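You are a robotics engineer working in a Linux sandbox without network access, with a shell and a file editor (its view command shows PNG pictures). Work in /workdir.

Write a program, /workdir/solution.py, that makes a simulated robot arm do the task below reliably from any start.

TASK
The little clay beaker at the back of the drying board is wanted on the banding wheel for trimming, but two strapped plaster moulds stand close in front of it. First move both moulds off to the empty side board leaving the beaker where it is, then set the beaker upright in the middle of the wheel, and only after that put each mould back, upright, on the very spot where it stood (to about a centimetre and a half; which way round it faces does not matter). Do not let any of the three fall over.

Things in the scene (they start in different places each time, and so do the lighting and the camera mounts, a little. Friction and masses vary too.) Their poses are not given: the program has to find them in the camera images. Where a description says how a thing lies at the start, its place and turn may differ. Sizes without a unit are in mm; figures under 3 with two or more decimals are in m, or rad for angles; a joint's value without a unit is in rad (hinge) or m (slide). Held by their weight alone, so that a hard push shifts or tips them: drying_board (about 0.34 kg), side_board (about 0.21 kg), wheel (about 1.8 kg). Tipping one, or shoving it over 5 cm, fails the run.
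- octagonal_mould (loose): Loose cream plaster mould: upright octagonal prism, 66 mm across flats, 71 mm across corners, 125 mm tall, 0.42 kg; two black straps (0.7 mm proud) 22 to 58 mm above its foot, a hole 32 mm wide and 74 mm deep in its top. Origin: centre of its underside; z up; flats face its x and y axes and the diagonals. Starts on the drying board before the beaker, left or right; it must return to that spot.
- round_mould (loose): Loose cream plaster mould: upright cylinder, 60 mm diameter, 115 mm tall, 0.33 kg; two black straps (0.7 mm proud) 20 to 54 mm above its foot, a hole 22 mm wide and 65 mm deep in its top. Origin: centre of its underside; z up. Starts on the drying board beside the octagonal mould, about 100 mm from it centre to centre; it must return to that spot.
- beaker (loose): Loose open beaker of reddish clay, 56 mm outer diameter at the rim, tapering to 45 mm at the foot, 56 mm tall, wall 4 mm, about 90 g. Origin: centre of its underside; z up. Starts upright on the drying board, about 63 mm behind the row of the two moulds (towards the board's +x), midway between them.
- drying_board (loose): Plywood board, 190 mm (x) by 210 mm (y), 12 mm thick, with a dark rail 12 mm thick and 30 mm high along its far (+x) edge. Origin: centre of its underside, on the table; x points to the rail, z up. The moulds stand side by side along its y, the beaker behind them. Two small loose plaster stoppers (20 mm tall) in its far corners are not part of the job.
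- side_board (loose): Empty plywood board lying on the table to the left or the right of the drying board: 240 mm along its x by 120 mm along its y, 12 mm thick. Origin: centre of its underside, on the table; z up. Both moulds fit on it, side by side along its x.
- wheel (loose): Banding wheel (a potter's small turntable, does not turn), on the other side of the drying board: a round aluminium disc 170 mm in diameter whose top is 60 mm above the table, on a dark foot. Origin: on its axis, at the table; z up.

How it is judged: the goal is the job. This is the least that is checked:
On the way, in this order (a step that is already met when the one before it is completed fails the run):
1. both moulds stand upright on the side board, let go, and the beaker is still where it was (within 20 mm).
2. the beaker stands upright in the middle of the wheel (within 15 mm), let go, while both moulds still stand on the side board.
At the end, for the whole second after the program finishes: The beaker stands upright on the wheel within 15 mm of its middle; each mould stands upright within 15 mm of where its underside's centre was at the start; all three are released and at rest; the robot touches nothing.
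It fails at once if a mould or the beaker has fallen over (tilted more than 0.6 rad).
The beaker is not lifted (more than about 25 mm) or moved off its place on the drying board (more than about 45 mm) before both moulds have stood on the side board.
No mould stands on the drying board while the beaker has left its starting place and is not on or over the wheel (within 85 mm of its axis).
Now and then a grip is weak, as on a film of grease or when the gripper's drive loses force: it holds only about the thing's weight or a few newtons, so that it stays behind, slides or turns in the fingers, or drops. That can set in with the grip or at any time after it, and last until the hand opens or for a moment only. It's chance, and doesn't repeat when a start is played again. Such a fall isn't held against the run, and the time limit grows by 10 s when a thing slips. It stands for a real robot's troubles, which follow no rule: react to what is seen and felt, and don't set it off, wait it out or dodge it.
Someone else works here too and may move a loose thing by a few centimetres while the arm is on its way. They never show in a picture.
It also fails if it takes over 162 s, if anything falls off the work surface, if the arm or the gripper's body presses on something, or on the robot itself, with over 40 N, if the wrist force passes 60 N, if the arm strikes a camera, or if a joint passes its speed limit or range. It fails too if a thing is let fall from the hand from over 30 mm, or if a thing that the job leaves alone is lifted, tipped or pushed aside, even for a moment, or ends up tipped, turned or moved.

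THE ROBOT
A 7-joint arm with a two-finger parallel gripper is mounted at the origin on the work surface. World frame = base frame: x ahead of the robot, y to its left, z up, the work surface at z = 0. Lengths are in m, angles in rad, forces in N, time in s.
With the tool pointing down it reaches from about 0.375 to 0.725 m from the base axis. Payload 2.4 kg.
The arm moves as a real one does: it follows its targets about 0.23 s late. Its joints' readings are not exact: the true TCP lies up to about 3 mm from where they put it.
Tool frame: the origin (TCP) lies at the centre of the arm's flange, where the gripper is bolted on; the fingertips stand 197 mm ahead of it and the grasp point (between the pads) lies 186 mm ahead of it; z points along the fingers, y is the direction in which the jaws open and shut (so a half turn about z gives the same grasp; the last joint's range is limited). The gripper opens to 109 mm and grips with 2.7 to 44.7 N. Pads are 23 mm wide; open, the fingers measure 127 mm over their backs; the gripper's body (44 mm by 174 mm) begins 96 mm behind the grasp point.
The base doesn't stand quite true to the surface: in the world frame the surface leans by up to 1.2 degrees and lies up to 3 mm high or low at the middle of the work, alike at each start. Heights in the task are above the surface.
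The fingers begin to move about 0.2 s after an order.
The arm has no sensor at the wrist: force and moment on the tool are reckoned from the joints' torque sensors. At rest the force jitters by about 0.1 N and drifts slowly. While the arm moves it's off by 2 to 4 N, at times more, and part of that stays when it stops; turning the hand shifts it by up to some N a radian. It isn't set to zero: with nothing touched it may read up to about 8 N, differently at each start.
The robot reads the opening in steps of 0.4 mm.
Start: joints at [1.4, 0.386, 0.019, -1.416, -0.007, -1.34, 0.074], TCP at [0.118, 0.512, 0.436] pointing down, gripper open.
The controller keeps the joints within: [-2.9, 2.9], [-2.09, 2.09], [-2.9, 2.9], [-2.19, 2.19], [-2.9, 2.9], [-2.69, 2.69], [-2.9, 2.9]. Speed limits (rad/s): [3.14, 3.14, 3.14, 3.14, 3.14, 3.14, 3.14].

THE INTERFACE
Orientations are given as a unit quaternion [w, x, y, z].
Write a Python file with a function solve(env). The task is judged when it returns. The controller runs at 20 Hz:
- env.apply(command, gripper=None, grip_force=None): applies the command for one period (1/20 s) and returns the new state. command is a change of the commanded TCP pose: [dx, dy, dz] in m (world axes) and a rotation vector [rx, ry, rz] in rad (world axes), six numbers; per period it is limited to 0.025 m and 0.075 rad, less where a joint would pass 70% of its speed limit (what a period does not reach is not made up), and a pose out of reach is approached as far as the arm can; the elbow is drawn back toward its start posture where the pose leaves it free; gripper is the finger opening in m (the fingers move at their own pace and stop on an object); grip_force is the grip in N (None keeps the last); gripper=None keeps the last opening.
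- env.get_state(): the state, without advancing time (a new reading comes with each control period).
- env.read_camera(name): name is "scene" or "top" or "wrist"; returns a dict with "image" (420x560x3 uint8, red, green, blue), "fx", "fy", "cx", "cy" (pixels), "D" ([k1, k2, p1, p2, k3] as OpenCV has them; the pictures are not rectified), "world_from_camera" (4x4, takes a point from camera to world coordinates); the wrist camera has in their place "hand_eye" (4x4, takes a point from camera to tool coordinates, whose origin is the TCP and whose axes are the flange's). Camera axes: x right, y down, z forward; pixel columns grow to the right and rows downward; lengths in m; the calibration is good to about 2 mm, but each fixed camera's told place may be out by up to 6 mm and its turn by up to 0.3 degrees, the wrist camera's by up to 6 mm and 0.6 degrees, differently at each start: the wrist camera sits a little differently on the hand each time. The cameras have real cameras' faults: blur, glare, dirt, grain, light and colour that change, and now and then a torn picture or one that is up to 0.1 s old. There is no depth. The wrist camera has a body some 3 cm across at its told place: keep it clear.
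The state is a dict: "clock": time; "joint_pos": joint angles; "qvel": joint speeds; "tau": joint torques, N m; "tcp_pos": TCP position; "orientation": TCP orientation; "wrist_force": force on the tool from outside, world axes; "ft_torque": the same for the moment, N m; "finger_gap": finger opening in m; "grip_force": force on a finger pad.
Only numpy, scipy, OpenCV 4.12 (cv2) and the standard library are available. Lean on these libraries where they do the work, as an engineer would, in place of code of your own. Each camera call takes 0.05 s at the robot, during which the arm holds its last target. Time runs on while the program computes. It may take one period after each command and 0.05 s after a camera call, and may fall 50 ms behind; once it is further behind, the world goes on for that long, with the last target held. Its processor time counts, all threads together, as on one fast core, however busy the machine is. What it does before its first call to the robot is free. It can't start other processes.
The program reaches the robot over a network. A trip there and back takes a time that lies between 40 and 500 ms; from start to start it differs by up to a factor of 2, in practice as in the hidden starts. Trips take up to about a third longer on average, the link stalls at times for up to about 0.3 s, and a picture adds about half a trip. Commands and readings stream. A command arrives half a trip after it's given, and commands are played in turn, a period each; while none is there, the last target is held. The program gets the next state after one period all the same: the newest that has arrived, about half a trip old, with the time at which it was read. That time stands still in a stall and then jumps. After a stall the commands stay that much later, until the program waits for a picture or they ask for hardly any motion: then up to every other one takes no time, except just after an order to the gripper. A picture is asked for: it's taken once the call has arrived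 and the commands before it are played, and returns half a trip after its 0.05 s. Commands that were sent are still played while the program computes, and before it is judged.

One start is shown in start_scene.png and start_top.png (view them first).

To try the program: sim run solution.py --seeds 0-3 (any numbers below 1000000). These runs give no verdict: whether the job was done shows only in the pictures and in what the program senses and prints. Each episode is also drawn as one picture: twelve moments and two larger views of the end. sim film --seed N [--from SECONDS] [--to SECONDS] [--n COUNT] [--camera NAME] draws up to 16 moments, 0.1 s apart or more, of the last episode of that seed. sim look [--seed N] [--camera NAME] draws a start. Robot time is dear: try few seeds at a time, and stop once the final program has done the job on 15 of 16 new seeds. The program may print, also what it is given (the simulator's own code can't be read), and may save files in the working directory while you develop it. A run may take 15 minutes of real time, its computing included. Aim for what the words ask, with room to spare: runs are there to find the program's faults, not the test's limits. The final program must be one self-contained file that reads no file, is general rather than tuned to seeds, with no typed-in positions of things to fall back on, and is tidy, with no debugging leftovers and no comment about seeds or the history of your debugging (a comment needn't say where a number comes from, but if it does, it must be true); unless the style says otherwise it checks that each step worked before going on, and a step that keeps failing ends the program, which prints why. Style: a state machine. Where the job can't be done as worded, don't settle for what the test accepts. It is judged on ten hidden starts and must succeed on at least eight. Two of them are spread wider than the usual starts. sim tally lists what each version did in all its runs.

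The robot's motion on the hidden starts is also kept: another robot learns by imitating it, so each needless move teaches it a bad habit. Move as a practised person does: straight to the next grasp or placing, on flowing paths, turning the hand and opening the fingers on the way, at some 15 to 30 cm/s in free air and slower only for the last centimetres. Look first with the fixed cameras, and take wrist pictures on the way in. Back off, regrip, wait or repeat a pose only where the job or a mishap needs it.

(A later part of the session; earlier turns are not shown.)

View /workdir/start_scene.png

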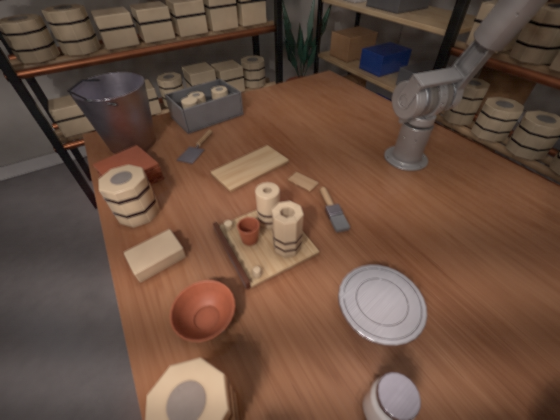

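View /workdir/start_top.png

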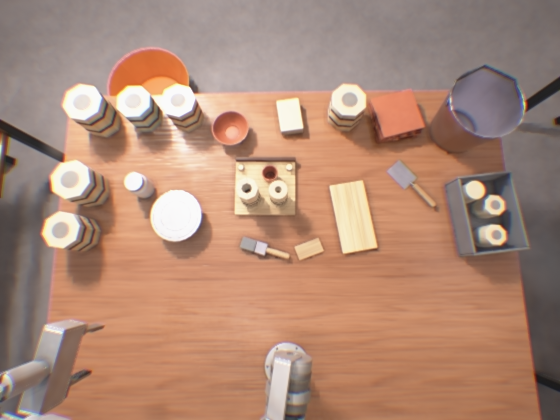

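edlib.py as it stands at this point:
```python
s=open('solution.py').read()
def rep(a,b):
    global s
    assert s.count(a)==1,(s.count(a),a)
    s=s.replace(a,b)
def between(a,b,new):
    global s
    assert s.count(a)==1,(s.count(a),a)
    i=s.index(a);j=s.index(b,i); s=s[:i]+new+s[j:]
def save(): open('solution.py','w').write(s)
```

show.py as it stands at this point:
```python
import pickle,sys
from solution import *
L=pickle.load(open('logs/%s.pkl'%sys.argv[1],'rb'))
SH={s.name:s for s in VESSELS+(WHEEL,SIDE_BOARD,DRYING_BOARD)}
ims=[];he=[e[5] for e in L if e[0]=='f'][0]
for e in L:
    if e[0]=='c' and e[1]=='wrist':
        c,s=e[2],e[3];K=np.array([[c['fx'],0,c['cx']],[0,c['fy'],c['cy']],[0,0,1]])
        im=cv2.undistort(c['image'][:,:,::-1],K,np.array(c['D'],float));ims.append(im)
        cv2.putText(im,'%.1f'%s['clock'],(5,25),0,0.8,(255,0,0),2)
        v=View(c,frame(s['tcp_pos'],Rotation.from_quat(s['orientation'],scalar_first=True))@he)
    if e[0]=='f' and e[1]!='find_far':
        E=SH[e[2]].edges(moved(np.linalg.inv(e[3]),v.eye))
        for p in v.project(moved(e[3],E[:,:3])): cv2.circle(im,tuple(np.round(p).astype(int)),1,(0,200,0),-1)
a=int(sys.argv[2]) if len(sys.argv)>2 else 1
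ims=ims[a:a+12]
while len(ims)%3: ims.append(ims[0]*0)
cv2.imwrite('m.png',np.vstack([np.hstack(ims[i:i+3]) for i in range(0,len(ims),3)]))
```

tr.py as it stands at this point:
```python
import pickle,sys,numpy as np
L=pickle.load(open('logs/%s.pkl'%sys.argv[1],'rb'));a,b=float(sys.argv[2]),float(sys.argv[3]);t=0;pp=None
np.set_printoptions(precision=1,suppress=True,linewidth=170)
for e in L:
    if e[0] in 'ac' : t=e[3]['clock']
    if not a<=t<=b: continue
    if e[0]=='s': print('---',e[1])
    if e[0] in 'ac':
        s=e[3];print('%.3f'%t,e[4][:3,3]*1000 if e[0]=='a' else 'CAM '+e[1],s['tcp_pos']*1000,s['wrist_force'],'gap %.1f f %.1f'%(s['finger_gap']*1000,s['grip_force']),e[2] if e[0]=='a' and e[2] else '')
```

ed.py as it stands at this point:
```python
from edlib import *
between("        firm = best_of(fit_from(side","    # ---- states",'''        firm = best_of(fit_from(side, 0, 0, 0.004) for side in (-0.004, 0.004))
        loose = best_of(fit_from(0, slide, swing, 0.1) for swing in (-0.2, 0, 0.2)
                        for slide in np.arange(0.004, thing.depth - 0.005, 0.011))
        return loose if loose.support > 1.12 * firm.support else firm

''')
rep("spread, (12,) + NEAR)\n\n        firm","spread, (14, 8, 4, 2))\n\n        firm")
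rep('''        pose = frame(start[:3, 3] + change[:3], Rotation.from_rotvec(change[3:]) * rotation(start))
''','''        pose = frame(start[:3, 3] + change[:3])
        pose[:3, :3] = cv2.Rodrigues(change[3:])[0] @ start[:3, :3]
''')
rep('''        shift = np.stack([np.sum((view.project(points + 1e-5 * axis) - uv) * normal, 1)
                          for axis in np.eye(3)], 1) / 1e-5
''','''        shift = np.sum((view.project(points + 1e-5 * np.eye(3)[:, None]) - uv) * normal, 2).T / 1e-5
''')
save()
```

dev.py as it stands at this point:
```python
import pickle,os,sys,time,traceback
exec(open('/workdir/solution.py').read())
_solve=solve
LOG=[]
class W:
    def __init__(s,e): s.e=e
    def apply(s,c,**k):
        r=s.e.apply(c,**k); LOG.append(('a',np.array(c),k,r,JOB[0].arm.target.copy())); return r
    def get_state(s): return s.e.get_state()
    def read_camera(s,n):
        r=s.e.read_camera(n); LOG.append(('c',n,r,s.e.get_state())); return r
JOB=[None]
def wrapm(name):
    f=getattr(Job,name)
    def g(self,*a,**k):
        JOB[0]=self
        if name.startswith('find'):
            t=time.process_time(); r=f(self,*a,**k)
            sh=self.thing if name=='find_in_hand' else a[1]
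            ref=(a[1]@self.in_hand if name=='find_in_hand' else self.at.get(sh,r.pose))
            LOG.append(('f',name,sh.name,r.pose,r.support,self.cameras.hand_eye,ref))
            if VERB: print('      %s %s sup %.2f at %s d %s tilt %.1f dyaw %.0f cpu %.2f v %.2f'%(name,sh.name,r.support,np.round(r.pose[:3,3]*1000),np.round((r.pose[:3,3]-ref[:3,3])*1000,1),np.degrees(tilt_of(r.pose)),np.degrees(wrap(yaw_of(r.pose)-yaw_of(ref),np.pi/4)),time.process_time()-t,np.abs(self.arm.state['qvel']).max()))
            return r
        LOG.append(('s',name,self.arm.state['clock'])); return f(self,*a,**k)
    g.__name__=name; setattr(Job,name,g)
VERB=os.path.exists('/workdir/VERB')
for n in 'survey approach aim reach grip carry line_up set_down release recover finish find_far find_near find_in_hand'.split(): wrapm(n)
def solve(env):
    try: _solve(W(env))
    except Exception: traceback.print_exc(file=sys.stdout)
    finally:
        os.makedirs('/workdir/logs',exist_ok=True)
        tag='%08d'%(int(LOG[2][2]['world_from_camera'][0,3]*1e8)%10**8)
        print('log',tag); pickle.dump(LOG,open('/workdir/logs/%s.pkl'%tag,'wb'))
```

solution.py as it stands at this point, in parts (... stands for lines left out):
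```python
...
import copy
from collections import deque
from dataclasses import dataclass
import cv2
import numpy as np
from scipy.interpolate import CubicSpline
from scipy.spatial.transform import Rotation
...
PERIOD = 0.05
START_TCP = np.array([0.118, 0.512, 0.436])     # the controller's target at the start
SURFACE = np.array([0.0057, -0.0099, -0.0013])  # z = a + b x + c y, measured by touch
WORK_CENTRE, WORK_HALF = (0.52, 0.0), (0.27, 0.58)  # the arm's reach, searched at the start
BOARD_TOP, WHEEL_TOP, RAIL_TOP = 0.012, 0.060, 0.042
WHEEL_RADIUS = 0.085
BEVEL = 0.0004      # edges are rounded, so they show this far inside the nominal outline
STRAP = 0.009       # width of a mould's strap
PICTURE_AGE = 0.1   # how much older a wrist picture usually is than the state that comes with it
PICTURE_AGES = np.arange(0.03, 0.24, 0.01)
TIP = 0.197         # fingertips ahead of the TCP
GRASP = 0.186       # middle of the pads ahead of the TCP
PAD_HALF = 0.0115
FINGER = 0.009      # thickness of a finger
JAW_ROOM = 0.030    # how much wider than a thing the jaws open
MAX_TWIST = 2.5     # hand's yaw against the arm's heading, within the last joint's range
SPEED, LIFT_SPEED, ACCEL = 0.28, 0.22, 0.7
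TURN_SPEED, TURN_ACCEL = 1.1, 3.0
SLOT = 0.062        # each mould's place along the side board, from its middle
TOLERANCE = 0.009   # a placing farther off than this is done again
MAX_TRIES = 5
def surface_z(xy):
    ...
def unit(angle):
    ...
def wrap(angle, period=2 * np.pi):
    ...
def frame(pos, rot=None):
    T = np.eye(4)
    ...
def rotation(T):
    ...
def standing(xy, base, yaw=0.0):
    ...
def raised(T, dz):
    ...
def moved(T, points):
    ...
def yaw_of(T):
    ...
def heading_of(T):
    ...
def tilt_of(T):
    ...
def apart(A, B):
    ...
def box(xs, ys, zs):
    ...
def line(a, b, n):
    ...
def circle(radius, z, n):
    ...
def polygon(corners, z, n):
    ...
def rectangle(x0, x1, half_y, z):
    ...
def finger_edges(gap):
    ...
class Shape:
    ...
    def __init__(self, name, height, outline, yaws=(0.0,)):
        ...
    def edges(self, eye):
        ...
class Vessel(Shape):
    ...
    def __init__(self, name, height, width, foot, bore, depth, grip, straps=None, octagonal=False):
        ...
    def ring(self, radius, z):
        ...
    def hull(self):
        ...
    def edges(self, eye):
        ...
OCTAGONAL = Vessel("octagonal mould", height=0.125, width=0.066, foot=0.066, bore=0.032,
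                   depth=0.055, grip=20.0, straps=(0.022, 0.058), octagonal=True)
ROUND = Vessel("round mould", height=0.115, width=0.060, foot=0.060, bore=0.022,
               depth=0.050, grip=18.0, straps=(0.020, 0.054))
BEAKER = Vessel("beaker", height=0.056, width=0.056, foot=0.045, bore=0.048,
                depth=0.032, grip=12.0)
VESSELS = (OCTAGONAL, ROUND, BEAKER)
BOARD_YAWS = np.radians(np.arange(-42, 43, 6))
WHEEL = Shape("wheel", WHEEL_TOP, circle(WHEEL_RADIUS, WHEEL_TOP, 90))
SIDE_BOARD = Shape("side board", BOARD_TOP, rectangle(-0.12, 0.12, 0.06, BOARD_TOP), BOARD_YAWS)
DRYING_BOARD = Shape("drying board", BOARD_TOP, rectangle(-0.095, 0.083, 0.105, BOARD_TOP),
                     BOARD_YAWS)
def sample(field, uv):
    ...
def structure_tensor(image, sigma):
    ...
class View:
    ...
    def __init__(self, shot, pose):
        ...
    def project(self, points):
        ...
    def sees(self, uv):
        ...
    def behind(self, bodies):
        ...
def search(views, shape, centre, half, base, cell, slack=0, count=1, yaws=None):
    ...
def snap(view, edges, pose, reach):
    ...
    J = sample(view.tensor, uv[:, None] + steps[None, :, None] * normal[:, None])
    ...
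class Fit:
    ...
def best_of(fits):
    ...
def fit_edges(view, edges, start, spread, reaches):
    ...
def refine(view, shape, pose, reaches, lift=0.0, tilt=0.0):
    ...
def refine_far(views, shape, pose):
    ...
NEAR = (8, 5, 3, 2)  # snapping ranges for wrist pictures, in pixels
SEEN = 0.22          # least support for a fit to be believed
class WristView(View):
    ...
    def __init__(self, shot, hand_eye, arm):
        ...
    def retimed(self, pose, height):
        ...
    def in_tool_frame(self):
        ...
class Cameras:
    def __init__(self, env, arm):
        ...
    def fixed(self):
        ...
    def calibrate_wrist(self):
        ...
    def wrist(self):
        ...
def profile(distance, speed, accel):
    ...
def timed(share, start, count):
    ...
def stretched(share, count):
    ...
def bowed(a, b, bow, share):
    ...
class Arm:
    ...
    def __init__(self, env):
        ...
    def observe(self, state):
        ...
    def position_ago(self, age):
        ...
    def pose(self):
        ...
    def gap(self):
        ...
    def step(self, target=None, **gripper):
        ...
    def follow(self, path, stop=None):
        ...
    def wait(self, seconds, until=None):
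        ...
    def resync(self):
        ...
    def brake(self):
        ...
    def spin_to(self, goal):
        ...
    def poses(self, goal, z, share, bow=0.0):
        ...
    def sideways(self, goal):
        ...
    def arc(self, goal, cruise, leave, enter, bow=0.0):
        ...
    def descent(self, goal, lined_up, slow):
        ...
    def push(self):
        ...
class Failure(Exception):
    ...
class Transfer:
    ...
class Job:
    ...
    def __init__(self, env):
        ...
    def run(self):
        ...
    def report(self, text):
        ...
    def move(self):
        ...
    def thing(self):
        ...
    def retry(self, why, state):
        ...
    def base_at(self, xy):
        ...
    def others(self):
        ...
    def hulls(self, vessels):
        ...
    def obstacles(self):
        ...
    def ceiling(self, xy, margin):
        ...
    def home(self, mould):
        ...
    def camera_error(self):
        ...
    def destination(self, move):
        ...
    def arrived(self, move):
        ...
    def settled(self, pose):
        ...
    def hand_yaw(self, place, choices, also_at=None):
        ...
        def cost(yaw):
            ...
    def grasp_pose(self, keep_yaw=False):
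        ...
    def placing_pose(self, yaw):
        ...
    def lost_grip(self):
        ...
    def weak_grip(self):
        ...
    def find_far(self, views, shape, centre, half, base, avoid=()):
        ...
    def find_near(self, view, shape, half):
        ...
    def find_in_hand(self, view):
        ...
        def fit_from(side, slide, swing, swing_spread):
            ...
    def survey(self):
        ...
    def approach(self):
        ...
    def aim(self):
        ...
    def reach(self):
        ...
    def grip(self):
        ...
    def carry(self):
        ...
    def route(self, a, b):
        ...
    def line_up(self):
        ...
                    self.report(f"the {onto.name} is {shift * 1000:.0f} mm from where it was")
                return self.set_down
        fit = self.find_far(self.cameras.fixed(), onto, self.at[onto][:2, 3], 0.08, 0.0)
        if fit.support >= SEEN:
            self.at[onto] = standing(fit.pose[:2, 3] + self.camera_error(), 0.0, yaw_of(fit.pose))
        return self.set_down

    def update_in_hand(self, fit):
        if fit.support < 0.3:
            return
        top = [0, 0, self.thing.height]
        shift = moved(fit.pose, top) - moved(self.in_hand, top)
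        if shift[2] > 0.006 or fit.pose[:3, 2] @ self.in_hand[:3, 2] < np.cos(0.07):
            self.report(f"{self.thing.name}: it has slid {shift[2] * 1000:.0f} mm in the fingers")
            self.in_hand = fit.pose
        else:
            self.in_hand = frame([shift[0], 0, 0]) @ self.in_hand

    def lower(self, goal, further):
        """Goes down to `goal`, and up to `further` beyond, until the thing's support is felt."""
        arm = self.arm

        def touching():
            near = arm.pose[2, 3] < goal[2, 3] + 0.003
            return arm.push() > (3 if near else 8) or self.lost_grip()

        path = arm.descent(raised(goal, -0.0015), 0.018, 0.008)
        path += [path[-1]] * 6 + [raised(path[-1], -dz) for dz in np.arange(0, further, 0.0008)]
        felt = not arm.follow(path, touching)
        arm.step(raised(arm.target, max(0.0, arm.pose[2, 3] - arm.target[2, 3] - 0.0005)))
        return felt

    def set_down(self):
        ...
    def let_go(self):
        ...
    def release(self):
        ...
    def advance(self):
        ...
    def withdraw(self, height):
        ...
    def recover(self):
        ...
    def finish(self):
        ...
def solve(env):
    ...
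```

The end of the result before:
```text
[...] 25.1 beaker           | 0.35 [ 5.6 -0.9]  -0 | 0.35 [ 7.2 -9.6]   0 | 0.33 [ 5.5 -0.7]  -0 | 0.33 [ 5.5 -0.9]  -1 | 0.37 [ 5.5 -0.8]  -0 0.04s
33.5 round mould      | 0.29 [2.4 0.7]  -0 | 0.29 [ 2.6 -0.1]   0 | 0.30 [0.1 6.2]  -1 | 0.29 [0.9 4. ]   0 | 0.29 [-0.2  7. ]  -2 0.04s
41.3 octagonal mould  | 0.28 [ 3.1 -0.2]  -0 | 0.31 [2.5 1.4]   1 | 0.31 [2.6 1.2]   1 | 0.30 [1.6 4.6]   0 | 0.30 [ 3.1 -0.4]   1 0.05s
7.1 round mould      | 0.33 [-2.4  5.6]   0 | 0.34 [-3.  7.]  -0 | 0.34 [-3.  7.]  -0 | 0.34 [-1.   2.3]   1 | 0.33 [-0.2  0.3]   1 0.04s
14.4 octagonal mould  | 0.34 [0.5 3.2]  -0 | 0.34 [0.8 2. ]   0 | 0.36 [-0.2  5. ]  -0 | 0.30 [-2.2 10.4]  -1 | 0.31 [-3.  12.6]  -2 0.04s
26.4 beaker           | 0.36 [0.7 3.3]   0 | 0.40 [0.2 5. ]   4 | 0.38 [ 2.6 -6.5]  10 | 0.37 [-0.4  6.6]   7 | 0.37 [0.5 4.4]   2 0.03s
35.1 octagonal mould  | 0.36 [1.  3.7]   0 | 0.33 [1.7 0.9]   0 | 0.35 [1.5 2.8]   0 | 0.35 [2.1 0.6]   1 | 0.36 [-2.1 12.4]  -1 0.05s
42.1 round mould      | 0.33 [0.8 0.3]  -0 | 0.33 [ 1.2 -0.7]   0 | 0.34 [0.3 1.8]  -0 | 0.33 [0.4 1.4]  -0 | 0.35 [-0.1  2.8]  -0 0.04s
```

```bash
cd /workdir; cat > ed.py <<'E'
from edlib import *
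rep("1.12 * firm.support","1.04 * firm.support")
between("    def update_in_hand(","    def lower(",'''    def update_in_hand(self, fit):
        """Takes over a clear slide or swing; otherwise only how far off-centre the thing sits."""
        if fit.support < 0.3:
            return
        top = [0, 0, self.thing.height]
        seen, expected = moved(fit.pose, top), moved(self.in_hand, top)
        slide = seen[2] - expected[2]
        swing = np.arccos(min(fit.pose[:3, 2] @ self.in_hand[:3, 2], 1.0))
        if slide > 0.010 or swing > 0.12:
            self.report(f"{self.thing.name}: it slid {slide * 1000:.0f} mm and swung "
                        f"{np.degrees(swing):.0f} degrees in the fingers")
            self.in_hand = fit.pose
        else:
            ray = seen - self.cameras.hand_eye[:3, 3]
            off_centre = seen[0] - slide * ray[0] / ray[2] - expected[0]
            self.in_hand = frame([off_centre, 0, 0]) @ self.in_hand

''')
save()
E
python3 ed.py
python3 - <<'E'
s=open('/workdir/dev.py').read()
s=s.replace("ref=(a[1]@self.in_hand if name=='find_in_hand' else self.at.get(sh,r.pose))","ref=(self.in_hand if name=='find_in_hand' else self.at.get(sh,r.pose))")
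s=s.replace("self.cameras.hand_eye,ref))","self.cameras.hand_eye,ref,getattr(a[0],'tool',None)))")
s=s.replace("if VERB: print(","if VERB and (name!='find_far' or r.support<.3): print(").replace("cpu %.2f v %.2f'","cpu %.2f'").replace(",np.abs(self.arm.state['qvel']).max()))","))")
open('/workdir/dev.py','w').write(s)
s=open('/workdir/show.py').read()
s=s.replace("        E=SH","        v=View(c,he if e[1]=='find_in_hand' else e[7]@he)\n        E=SH")
open('/workdir/show.py','w').write(s)
E
sim run dev.py --seeds 6,0,12,13 | grep -v drawn
```

```text
seed 6: ran (46.18 s, 0.62 s of it while the program computed)
  peaks (forces smoothed over 0.04 s; joint_speed as a share of its limit): {'wrist_N': 10.98, 'joint_speed': 0.31}
  printed:
          find_near octagonal mould sup 0.46 at [643. 128.  12.] d [ 0.7 -2.2  0.4] tilt 0.1 dyaw 8 cpu 0.02
          find_in_hand octagonal mould sup 0.47 at [ -0.  -0. 266.] d [-0.3 -0.3 -1.3] tilt 1.4 dyaw -1 cpu 0.06
          find_near side board sup 0.71 at [573. 402.  -1.] d [ 1.3 -1.3 -0.3] tilt 0.0 dyaw -0 cpu 0.02
          find_near octagonal mould sup 0.40 at [511. 406.  11.] d [-2.5  0.1 -0.9] tilt 0.0 dyaw 1 cpu 0.02
       9.8 s  octagonal mould stands on the side board, 1.0 mm from its place
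          find_near round mould sup 0.46 at [630.  28.  11.] d [-1.4 -3.6 -0.3] tilt 0.0 dyaw 0 cpu 0.02
          find_in_hand round mould sup 0.45 at [  2.  -1. 264.] d [ 1.1 -0.9  1.8] tilt 0.9 dyaw 0 cpu 0.08
          find_near side board sup 0.72 at [575. 403.  -1.] d [ 1.3  0.7 -0.4] tilt 0.0 dyaw 0 cpu 0.03
          find_near round mould sup 0.42 at [636. 397.   8.] d [-2.1 -1.6 -2.9] tilt 0.0 dyaw 0 cpu 0.01
      18.4 s  round mould stands on the side board, 2.3 mm from its place
          find_near beaker sup 0.35 at [703.  72.  10.] d [ 0.6 -0.8 -0.3] tilt 0.0 dyaw 0 cpu 0.01
          find_in_hand beaker sup 0.46 at [  1.  -0. 223.] d [ 0.8 -0.   1.3] tilt 0.7 dyaw 0 cpu 0.03
          find_near wheel sup 0.60 at [ 552. -225.   -1.] d [-3.1 -3.2 -1. ] tilt 0.0 dyaw 0 cpu 0.02
          find_near beaker sup 0.46 at [ 552. -226.   58.] d [-1.2  0.4 -2.1] tilt 0.0 dyaw -0 cpu 0.01
      26.0 s  beaker stands on the wheel, 0.8 mm from its place
          find_near round mould sup 0.53 at [634. 397.  10.] d [-2.1  0.8 -0.6] tilt 0.0 dyaw 0 cpu 0.02
          find_in_hand round mould sup 0.35 at [  2.  -0. 265.] d [ 2.  -0.3  2.5] tilt 0.7 dyaw 0 cpu 0.04
          find_near round mould sup 0.42 at [629.  26.   8.] d [-3.2 -0.2 -3.5] tilt 0.0 dyaw 0 cpu 0.02
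      35.1 s  round mould stands on the drying board, 1.9 mm from its place
          find_near octagonal mould sup 0.49 at [511. 406.  12.] d [ 0.   0.3 -0. ] tilt 0.0 dyaw -1 cpu 0.02
          find_in_hand octagonal mould sup 0.38 at [  0.   0. 268.] d [0.4 0.2 0.5] tilt 0.8 dyaw 0 cpu 0.05
          find_near octagonal mould sup 0.36 at [643. 127.  11.] d [-2.  -0.3  0.3] tilt 0.0 dyaw -3 cpu 0.02
      43.4 s  octagonal mould stands on the drying board, 0.5 mm from its place
          find_far beaker sup 0.29 at [ 554. -228.   61.] d [ 1.7 -1.6 -0. ] tilt 0.0 dyaw 0 cpu 0.02
      44.2 s  done
    log 34655770
seed 0: ran (43.45 s, 0.56 s of it while the program computed)
  peaks (forces smoothed over 0.04 s; joint_speed as a share of its limit): {'wrist_N': 15.16, 'joint_speed': 0.47}
  printed:
          find_near round mould sup 0.35 at [507. -55.  13.] d [-0.1 -2.1  0. ] tilt 0.0 dyaw 0 cpu 0.02
          find_in_hand round mould sup 0.42 at [ -1.  -1. 266.] d [-0.7 -0.8  3.6] tilt 0.8 dyaw 0 cpu 0.07
          find_near side board sup 0.76 at [ 423. -261.    1.] d [ 1.6 -1.5 -0.3] tilt 0.0 dyaw 0 cpu 0.04
          find_near round mould sup 0.38 at [ 361. -267.   11.] d [-1.3 -0.8 -3.4] tilt 0.0 dyaw 0 cpu 0.01
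       9.0 s  round mould stands on the side board, 1.0 mm from its place
          find_near octagonal mould sup 0.29 at [537.  57.  13.] d [ 1.3 -0.4  0.7] tilt 0.0 dyaw 0 cpu 0.03
          find_in_hand octagonal mould sup 0.43 at [  0.  -0. 268.] d [ 0.4 -0.5  1. ] tilt 0.8 dyaw -1 cpu 0.06
          find_near side board sup 0.78 at [ 424. -261.    2.] d [ 0.8 -0.1  0.2] tilt 0.0 dyaw -0 cpu 0.03
          find_near octagonal mould sup 0.36 at [ 487. -255.   14.] d [-1.4  1.1  0.6] tilt 0.0 dyaw 1 cpu 0.01
      16.7 s  octagonal mould stands on the side board, 1.2 mm from its place
          find_near beaker sup 0.46 at [586.  -5.  12.] d [0.3 0.8 0.2] tilt 0.0 dyaw 0 cpu 0.02
          find_in_hand beaker sup 0.50 at [ -5.  -0. 225.] d [-5.6 -0.1  4.3] tilt 6.0 dyaw 0 cpu 0.02
          find_near wheel sup 0.66 at [440. 344.  -1.] d [-0.7 -0.1 -1.5] tilt 0.0 dyaw 0 cpu 0.01
          find_near beaker sup 0.52 at [439. 343.  59.] d [-0.2  0.6 -2.1] tilt 0.0 dyaw -0 cpu 0.01
      24.3 s  beaker stands on the wheel, 1.1 mm from its place
          find_near octagonal mould sup 0.37 at [ 485. -254.   14.] d [-1.9  1.2  0.3] tilt 0.0 dyaw -0 cpu 0.03
          find_in_hand octagonal mould sup 0.48 at [  1.  -0. 267.] d [ 0.5 -0.2  0.8] tilt 0.7 dyaw 0 cpu 0.05
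          find_near octagonal mould sup 0.45 at [537.  56.  13.] d [-0.2  0.2  0.7] tilt 0.0 dyaw -2 cpu 0.01
      33.4 s  octagonal mould stands on the drying board, 1.6 mm from its place
          find_near round mould sup 0.48 at [ 361. -265.   14.] d [-0.4  2.8 -0.3] tilt 0.0 dyaw 0 cpu 0.02
          find_in_hand round mould sup 0.46 at [ -0.  -0. 264.] d [ 0.2 -0.1  1.2] tilt 0.8 dyaw 0 cpu 0.04
          find_near round mould sup 0.43 at [506. -56.  10.] d [-1.1  0.6 -2.3] tilt 0.0 dyaw -0 cpu 0.02
      41.0 s  round mould stands on the drying board, 1.8 mm from its place
      41.8 s  done
    log 32676880
seed 12: ran (45.16 s, 0.52 s of it while the program computed)
  peaks (forces smoothed over 0.04 s; joint_speed as a share of its limit): {'wrist_N': 15.69, 'joint_speed': 0.39}
  printed:
          find_near round mould sup 0.53 at [475. -74.  12.] d [-1.4 -7.2 -0.7] tilt 0.0 dyaw 0 cpu 0.02
          find_in_hand round mould sup 0.47 at [ -0.  -0. 268.] d [-0.6 -0.4  5.3] tilt 0.4 dyaw -0 cpu 0.05
          find_near side board sup 0.77 at [ 447. -367.    2.] d [ -0.8 -12.    0.4] tilt 0.0 dyaw -0 cpu 0.02
          find_near round mould sup 0.44 at [ 508. -379.   10.] d [-1.3 -2.  -2.7] tilt 0.0 dyaw 0 cpu 0.03
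       9.3 s  round mould stands on the side board, 2.6 mm from its place
          find_near octagonal mould sup 0.24 at [497.  29.  13.] d [ 4.8 -3.8  0.4] tilt 0.1 dyaw 5 cpu 0.02
          find_near octagonal mould sup 0.44 at [492.  27.  13.] d [-0.8 -5.4  0.3] tilt 0.1 dyaw 6 cpu 0.04
          find_in_hand octagonal mould sup 0.41 at [ -2.  -1. 272.] d [-2.1 -0.8  5. ] tilt 0.7 dyaw 1 cpu 0.04
          find_near side board sup 0.77 at [ 446. -366.    2.] d [-1.2  0.6 -0.1] tilt 0.0 dyaw -0 cpu 0.02
          find_near octagonal mould sup 0.39 at [ 386. -357.   16.] d [-1.5  1.3  1.4] tilt 0.0 dyaw -1 cpu 0.02
      17.8 s  octagonal mould stands on the side board, 0.8 mm from its place
          find_near beaker sup 0.43 at [564. -27.  11.] d [-1.8 -4.3 -0.7] tilt 0.0 dyaw 0 cpu 0.02
          find_in_hand beaker sup 0.49 at [  1.   0. 222.] d [1.  0.2 1.1] tilt 0.7 dyaw 0 cpu 0.03
          find_near wheel sup 0.65 at [412. 211.   1.] d [-2.3 -3.5 -0.5] tilt 0.0 dyaw 0 cpu 0.01
          find_near beaker sup 0.49 at [411. 209.  60.] d [-1.  -0.7 -1.4] tilt 0.0 dyaw -0 cpu 0.01
      25.1 s  beaker stands on the wheel, 1.5 mm from its place
          find_near octagonal mould sup 0.53 at [ 385. -356.   15.] d [-1.   0.6  0.2] tilt 0.1 dyaw 1 cpu 0.02
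          find_in_hand octagonal mould sup 0.42 at [  0.  -0. 267.] d [-0.1 -0.3 -0.2] tilt 0.7 dyaw 1 cpu 0.07
          find_near octagonal mould sup 0.33 at [492.  26.  12.] d [-2.   0.1 -1. ] tilt 0.0 dyaw 1 cpu 0.02
      34.4 s  octagonal mould stands on the drying board, 1.3 mm from its place
          find_near round mould sup 0.49 at [ 508. -373.   13.] d [ 0.1  6.6 -0.5] tilt 0.0 dyaw -0 cpu 0.01
          find_in_hand round mould sup 0.46 at [ -4.  -1. 265.] d [-3.7 -0.7  1.7] tilt 0.9 dyaw 0 cpu 0.04
          find_near round mould sup 0.47 at [475. -75.  11.] d [-0.9  0.  -2.6] tilt 0.0 dyaw -10 cpu 0.01
      42.6 s  round mould stands on the drying board, 1.3 mm from its place
      43.4 s  done
    log 32902330
seed 13: ran (45.61 s, 0.53 s of it while the program computed)
  peaks (forces smoothed over 0.04 s; joint_speed as a share of its limit): {'wrist_N': 13.17, 'joint_speed': 0.46}; upsets: ['side_board was moved 32 mm at 6.2 s']
  printed:
          find_near round mould sup 0.59 at [556.  54.  12.] d [-1.2 -4.1 -0.3] tilt 0.0 dyaw 0 cpu 0.01
          find_in_hand round mould sup 0.54 at [ -1.  -1. 264.] d [-0.8 -0.9  2. ] tilt 0.9 dyaw 0 cpu 0.04
          find_near side board sup 0.74 at [ 464. -251.    2.] d [-16.  -30.7   0.5] tilt 0.0 dyaw -0 cpu 0.02
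       7.5 s  the side board is 35 mm from where it was
          find_near round mould sup 0.48 at [ 403. -239.   12.] d [-1.5 -0.  -1.8] tilt 0.0 dyaw -0 cpu 0.02
       9.2 s  round mould stands on the side board, 0.1 mm from its place
          find_near octagonal mould sup 0.49 at [571. 154.  12.] d [ 0.8 -3.5  0.6] tilt 0.1 dyaw -5 cpu 0.04
          find_in_hand octagonal mould sup 0.46 at [ -0.  -0. 265.] d [-0.1 -0.4 -2.2] tilt 0.8 dyaw 1 cpu 0.05
          find_near side board sup 0.77 at [ 464. -253.    1.] d [-0.4 -1.6 -0.2] tilt 0.0 dyaw 0 cpu 0.02
          find_near octagonal mould sup 0.42 at [ 523. -263.   13.] d [-3.7  2.1  0.6] tilt 0.1 dyaw 1 cpu 0.03
      17.8 s  octagonal mould stands on the side board, 1.8 mm from its place
          find_near beaker sup 0.46 at [638.  89.  12.] d [-1.5 -5.2  0.5] tilt 0.0 dyaw 0 cpu 0.01
          find_in_hand beaker sup 0.46 at [  0.  -0. 222.] d [-0.2 -0.1  1.6] tilt 0.6 dyaw -0 cpu 0.02
          find_near wheel sup 0.65 at [426. 377.   1.] d [-0.3 -3.3 -0.5] tilt 0.0 dyaw 0 cpu 0.01
          find_near beaker sup 0.50 at [425. 377.  59.] d [-1.4  1.1 -2. ] tilt 0.0 dyaw -0 cpu 0.01
      25.8 s  beaker stands on the wheel, 1.4 mm from its place
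          find_near octagonal mould sup 0.46 at [ 524. -263.   14.] d [ 1.1 -0.1  0.8] tilt 0.1 dyaw -0 cpu 0.02
          find_in_hand octagonal mould sup 0.53 at [ -0.  -0. 267.] d [-0.5 -0.4 -0.2] tilt 0.7 dyaw 1 cpu 0.06
          find_near octagonal mould sup 0.49 at [572. 152.  12.] d [-0.1  0.2 -0.2] tilt 0.0 dyaw -0 cpu 0.02
      34.9 s  octagonal mould stands on the drying board, 1.4 mm from its place
          find_near round mould sup 0.55 at [ 403. -237.   14.] d [-0.1  2.1  0. ] tilt 0.0 dyaw 0 cpu 0.02
          find_in_hand round mould sup 0.57 at [ -1.  -1. 264.] d [-0.4 -0.7  1.4] tilt 0.8 dyaw 0 cpu 0.03
          find_near round mould sup 0.58 at [556.  53.  10.] d [-1.2  0.1 -1.7] tilt 0.0 dyaw 5 cpu 0.01
      43.1 s  round mould stands on the drying board, 1.1 mm from its place
      43.9 s  done
    log 34388509
4 run
```

```bash
cd /workdir; python3 show.py 32676880 1; cp m.png m1.png; python3 show.py 32902330 4; python3 -c "
import cv2,numpy as np
a=cv2.imread('m1.png');b=cv2.imread('m.png');cv2.imwrite('m.png',np.vstack([a[:840],b[:420],b[1260:]]))"; python3 tr.py 32902330 35.8 37.6
```

View /workdir/m.png

```text
35.808 [ 503.5 -203.3  383.2] [ 501.4 -130.6  384.5] [ 1.6  5.3 -0.5] gap 90.0 f 0.0 
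35.858 [ 504.1 -217.4  383.2] [ 502.  -144.6  384.6] [ 0.2  4.1 -0.5] gap 90.0 f 0.0 
35.900 [ 504.6 -231.4  383.2] [ 502.6 -156.2  384.7] [ 0.4  5.5 -1.3] gap 90.0 f 0.0 
35.967 [ 505.2 -245.5  383.2] [ 503.5 -174.8  384.7] [ 0.2  5.5 -0.3] gap 90.0 f 0.0 
36.000 [ 505.8 -259.5  383.2] [ 503.9 -184.2  384.8] [-0.3  4.3 -0.2] gap 90.0 f 0.0 
36.058 [ 506.4 -273.5  383.2] [ 504.5 -200.8  384.9] [ 1.1  5.8 -0.3] gap 90.0 f 0.0 
36.117 [ 507.  -287.6  383.2] [ 505.  -217.5  385. ] [ 1.6  5.6 -1.1] gap 90.0 f 0.0 
36.158 [ 507.6 -301.6  383.2] [ 505.5 -229.4  385. ] [ 0.3  5.8 -0. ] gap 90.0 f 0.0 
36.208 [ 508.2 -315.7  383.2] [ 506.1 -243.5  385. ] [ 1.5  5.6 -0.5] gap 90.0 f 0.0 
36.258 [ 508.7 -329.1  383.2] [ 506.6 -257.7  385. ] [ 0.8  6.  -1.3] gap 90.0 f 0.0 
36.308 [ 509.3 -341.4  383.2] [ 507.2 -271.8  385.1] [1.  4.2 0.5] gap 90.0 f 0.0 
36.333 [ 509.7 -352.   382.9] [ 507.5 -278.8  385.1] [ 1.   6.4 -1.9] gap 90.0 f 0.0 
36.333 [ 510.1 -360.7  382.1] [ 507.5 -278.8  385.1] [ 1.   6.4 -1.9] gap 90.0 f 0.0 
36.333 [ 510.4 -367.8  380.4] [ 507.5 -278.8  385.1] [ 1.   6.4 -1.9] gap 90.0 f 0.0 
36.333 [ 510.6 -373.   378. ] [ 507.5 -278.8  385.1] [ 1.   6.4 -1.9] gap 90.0 f 0.0 
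36.558 [ 510.7 -376.5  374.7] [ 507.9 -335.2  384.7] [ 1.1  3.8 -0. ] gap 90.0 f 0.0 
36.617 [ 510.8 -378.3  370.6] [ 508.  -342.   384.5] [0.6 4.5 0. ] gap 90.0 f 0.0 
36.658 [ 510.8 -378.9  365.7] [ 508.1 -345.2  384.3] [ 1.3  4.5 -0.1] gap 90.0 f 0.0 
36.708 [ 510.8 -378.9  360.6] [ 508.6 -348.3  384.1] [ 1.7  5.  -0.9] gap 90.0 f 0.0 
36.758 [ 510.8 -378.9  355.7] [ 509.1 -351.8  383.5] [ 0.3  5.4 -2. ] gap 90.0 f 0.0 
36.817 [ 510.8 -378.9  351.6] [ 510.4 -356.6  382.3] [1.3 5.7 0.6] gap 90.0 f 0.0 
36.858 [ 510.8 -378.9  348.3] [ 511.1 -360.3  381. ] [ 1.2  4.5 -0.4] gap 90.0 f 0.0 
--- aim
37.225 CAM wrist [ 510.3 -379.3  355.9] [ 1.3  2.3 -0. ] gap 90.0 f 0.0 
--- reach
37.275 [ 510.8 -378.9  345.9] [ 510.4 -379.3  352.7] [1.1 3.2 1.4] gap 90.0 f 0.0 
37.333 [ 510.8 -378.3  345.4] [ 510.5 -379.3  350.2] [0.8 3.  0.2] gap 90.0 f 0.0 
37.383 [ 510.9 -376.7  343.8] [ 510.5 -379.3  348.8] [1.1 2.9 1.1] gap 90.0 f 0.0 
37.425 [ 510.9 -374.5  340.6] [ 510.5 -379.2  347.9] [0.1 2.6 0.4] gap 90.0 f 0.0 
37.475 [ 510.9 -372.8  335.9] [ 510.4 -378.9  346.8] [1.  3.8 1.4] gap 90.0 f 0.0 
37.533 [ 510.9 -372.2  329.6] [ 510.  -378.5  345.1] [1.4 3.8 1.7] gap 90.0 f 0.0 
37.575 [ 510.9 -372.2  322.3] [ 509.8 -377.9  343.3] [0.8 2.3 1.3] gap 90.0 f 0.0
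```

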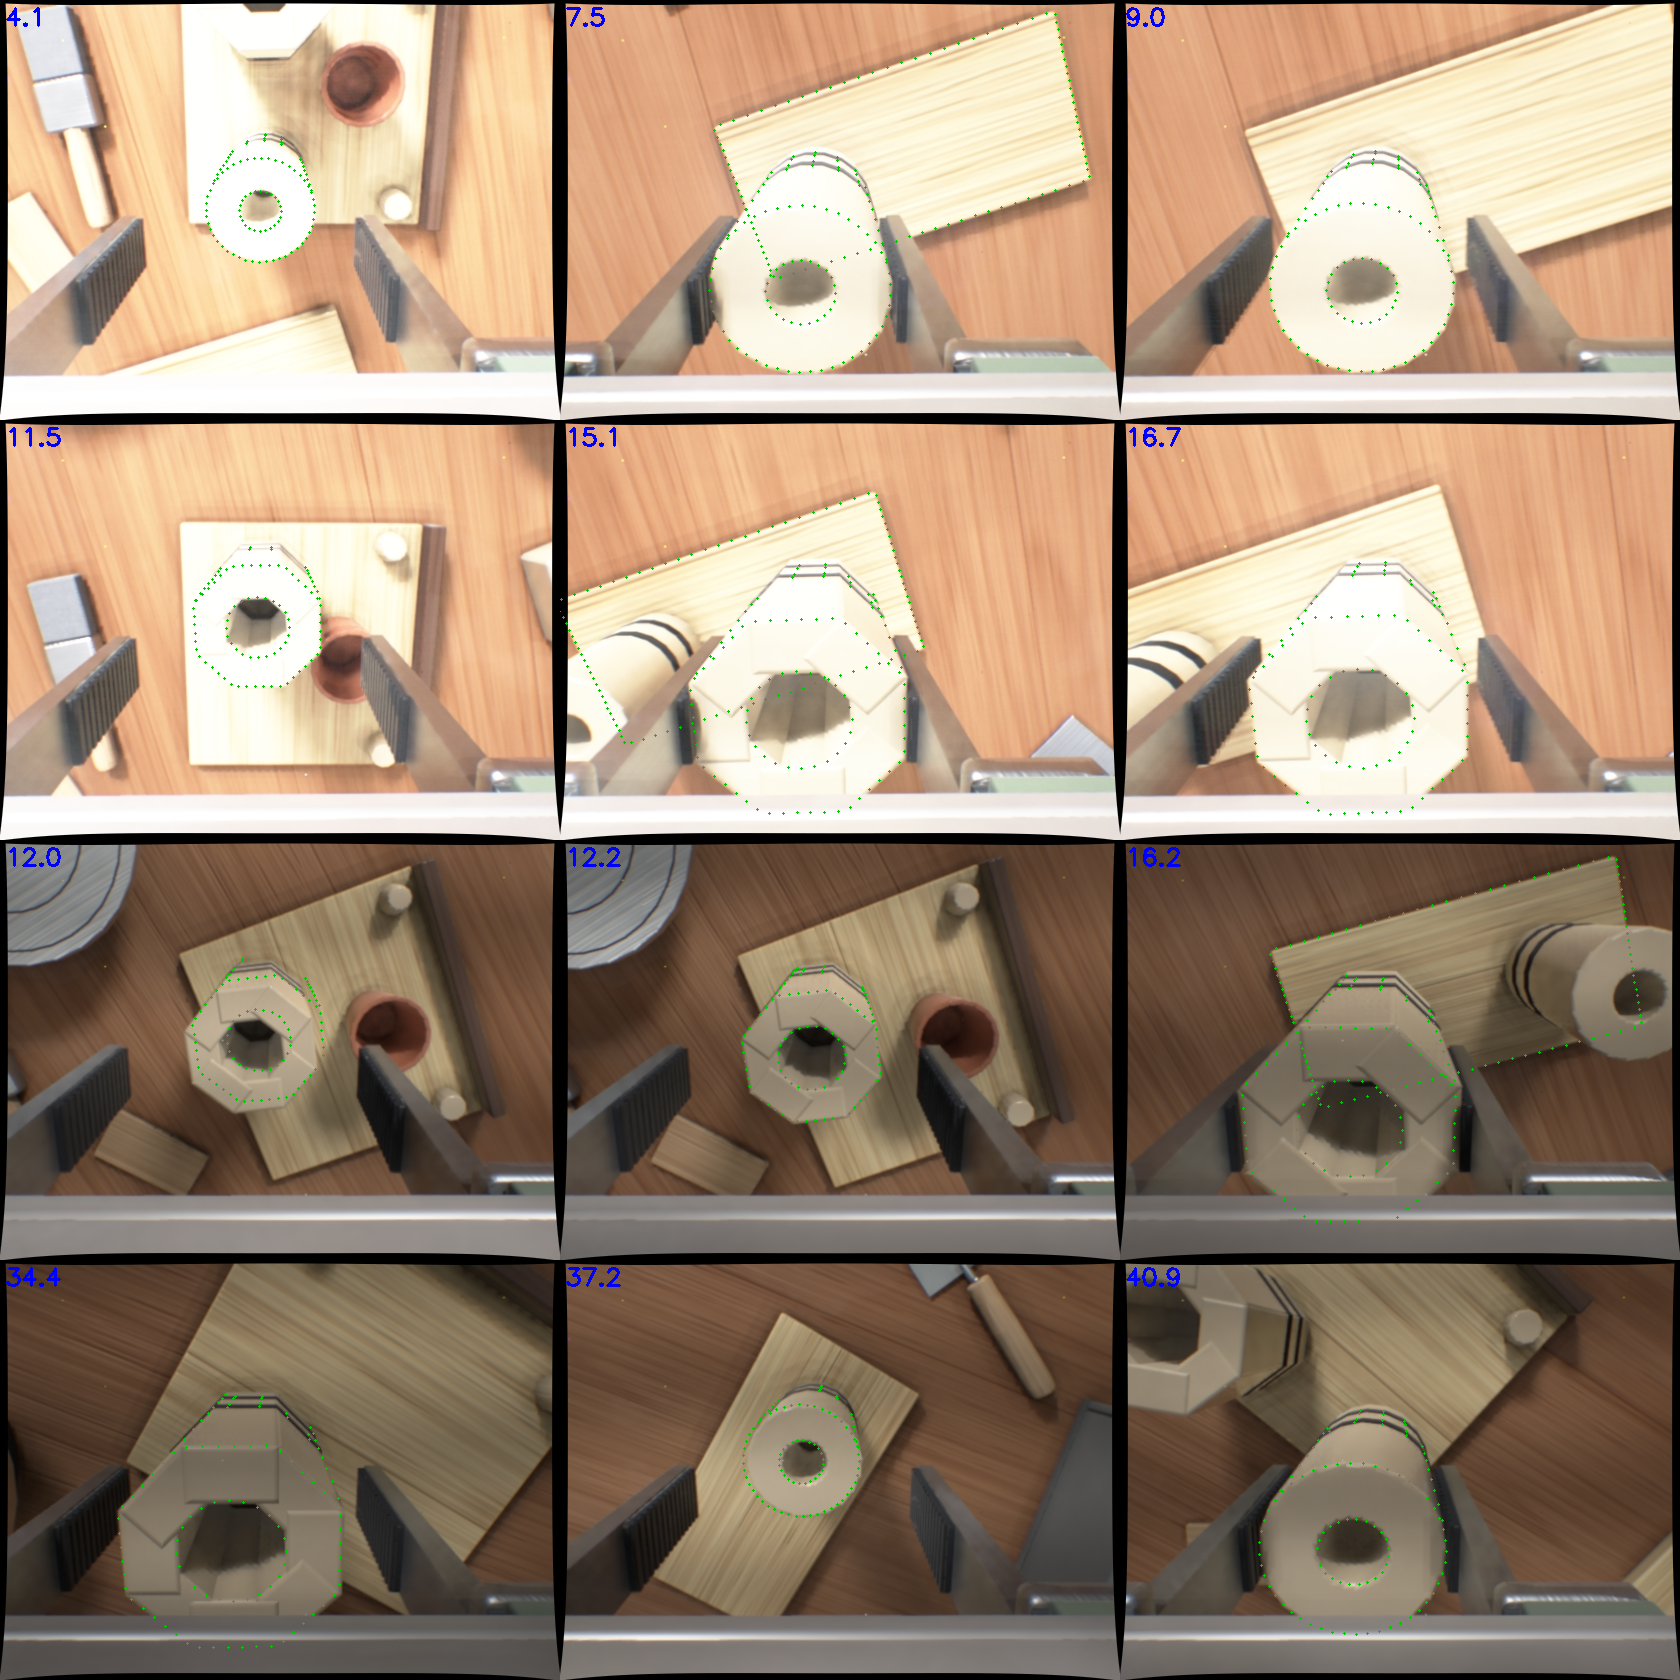

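```bash
cd /workdir; cat > t7.py <<'E'
import pickle,sys,types,time,glob
import solution
from solution import *
SH={s.name:s for s in VESSELS+(WHEEL,SIDE_BOARD,DRYING_BOARD)}
np.set_printoptions(precision=1,suppress=True,linewidth=170)
rng=np.random.default_rng(0);res={};cpu=[]
for fn in sorted(glob.glob('logs/*.pkl')):
    L=pickle.load(open(fn,'rb'));he=[e[5] for e in L if e[0]=='f'][0]
    env=types.SimpleNamespace(get_state=lambda:L[1][3]); job=Job(env)
    job.at={v:frame([9,9,0]) for v in VESSELS}
    for e in L:
        if e[0]=='s':st=e[1]
        if e[0] in 'ac': job.arm.observe(e[3])
        if e[0]=='c' and e[1]=='wrist' and st!='survey': v=WristView(e[2],he,job.arm)
        if e[0]=='f' and e[1]=='find_near' and st in('aim','release') and SH[e[2]] in VESSELS:
            sh=SH[e[2]];job.plan=deque([Transfer(sh,WHEEL)]);fits=[]
            base=.06 if e[3][2,3]>.04 else .012
            job.at={v:frame([9,9,0]) for v in VESSELS}
            for k in range(6):
                a=.03 if st=='aim' else .006
                job.at[sh]=standing(e[3][:2,3]+rng.uniform(-a,a,2),base+rng.uniform(-a,a)/4,rng.uniform(-.4,.4))
                t=time.time();fits.append(job.find_near(v,sh,.06 if st=='aim' else .015));cpu.append(time.time()-t)
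            b=best_of(fits)
            for f in fits:
                er=apart(f.pose,b.pose)*1000;dy=abs(np.degrees(wrap(yaw_of(f.pose)-yaw_of(b.pose),np.pi/4)))*sh.octagonal
                res.setdefault((st,sh.name),[]).append((er,dy,f.support,b.support))
                if er>5 or dy>5: print(fn,'%.1f'%job.arm.state['clock'],st,sh.name,'err %.1f dy %.0f sup %.2f best %.2f'%(er,dy,f.support,b.support))
for k,r in res.items():
    r=np.array(r);print(k,len(r),'err p50/p95/max',np.percentile(r[:,0],[50,95,100]),'min sup %.2f min best %.2f'%(r[:,2].min(),r[:,3].min()))
print('cpu',np.mean(cpu))
E
python3 t7.py
```

```text
logs/31660899.pkl 11.6 aim round mould err 7.3 dy 0 sup 0.46 best 0.47
logs/31660899.pkl 11.6 aim round mould err 5.8 dy 0 sup 0.45 best 0.47
logs/31660899.pkl 19.2 aim beaker err 5.8 dy 0 sup 0.39 best 0.48
logs/31994179.pkl 4.3 aim octagonal mould err 5.1 dy 0 sup 0.47 best 0.47
logs/31994179.pkl 4.3 aim octagonal mould err 5.1 dy 0 sup 0.47 best 0.47
logs/31994179.pkl 28.7 aim round mould err 7.9 dy 0 sup 0.51 best 0.51
logs/31994179.pkl 28.7 aim round mould err 7.9 dy 0 sup 0.51 best 0.51
logs/31994179.pkl 28.7 aim round mould err 7.0 dy 0 sup 0.50 best 0.51
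logs/32101248.pkl 4.1 aim round mould err 6.7 dy 0 sup 0.54 best 0.54
logs/32101248.pkl 4.1 aim round mould err 5.5 dy 0 sup 0.54 best 0.54
logs/32101248.pkl 11.9 aim octagonal mould err 5.2 dy 0 sup 0.46 best 0.47
logs/32101248.pkl 28.3 aim octagonal mould err 8.0 dy 0 sup 0.44 best 0.44
logs/32101248.pkl 28.3 aim octagonal mould err 8.0 dy 0 sup 0.44 best 0.44
logs/32101248.pkl 28.3 aim octagonal mould err 8.0 dy 0 sup 0.44 best 0.44
logs/32101248.pkl 36.4 aim round mould err 9.3 dy 0 sup 0.56 best 0.56
logs/32101248.pkl 36.4 aim round mould err 12.9 dy 0 sup 0.56 best 0.56
logs/32902330.pkl 12.0 aim octagonal mould err 7.9 dy 6 sup 0.16 best 0.45
logs/32902330.pkl 17.8 release octagonal mould err 0.4 dy 18 sup 0.25 best 0.40
logs/32902330.pkl 28.3 aim octagonal mould err 6.8 dy 13 sup 0.19 best 0.54
logs/34388509.pkl 17.8 release octagonal mould err 0.6 dy 6 sup 0.42 best 0.42
logs/34655770.pkl 43.4 release octagonal mould err 1.6 dy 6 sup 0.26 best 0.35
logs/34655770.pkl 43.4 release octagonal mould err 0.9 dy 9 sup 0.30 best 0.35
logs/34655770.pkl 43.4 release octagonal mould err 1.0 dy 8 sup 0.32 best 0.35
('aim', 'octagonal mould') 90 err p50/p95/max [0.8 6.1 8. ] min sup 0.16 min best 0.29
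('aim', 'round mould') 84 err p50/p95/max [ 1.2  7.2 12.9] min sup 0.34 min best 0.35
('aim', 'beaker') 42 err p50/p95/max [1.1 3.7 5.8] min sup 0.30 min best 0.37
('release', 'round mould') 48 err p50/p95/max [0.2 2.5 3.3] min sup 0.20 min best 0.35
('release', 'octagonal mould') 48 err p50/p95/max [0.2 1.9 3. ] min sup 0.25 min best 0.35
('release', 'beaker') 24 err p50/p95/max [0.  0.  0.1] min sup 0.46 min best 0.47
cpu 0.012259355613163539
```

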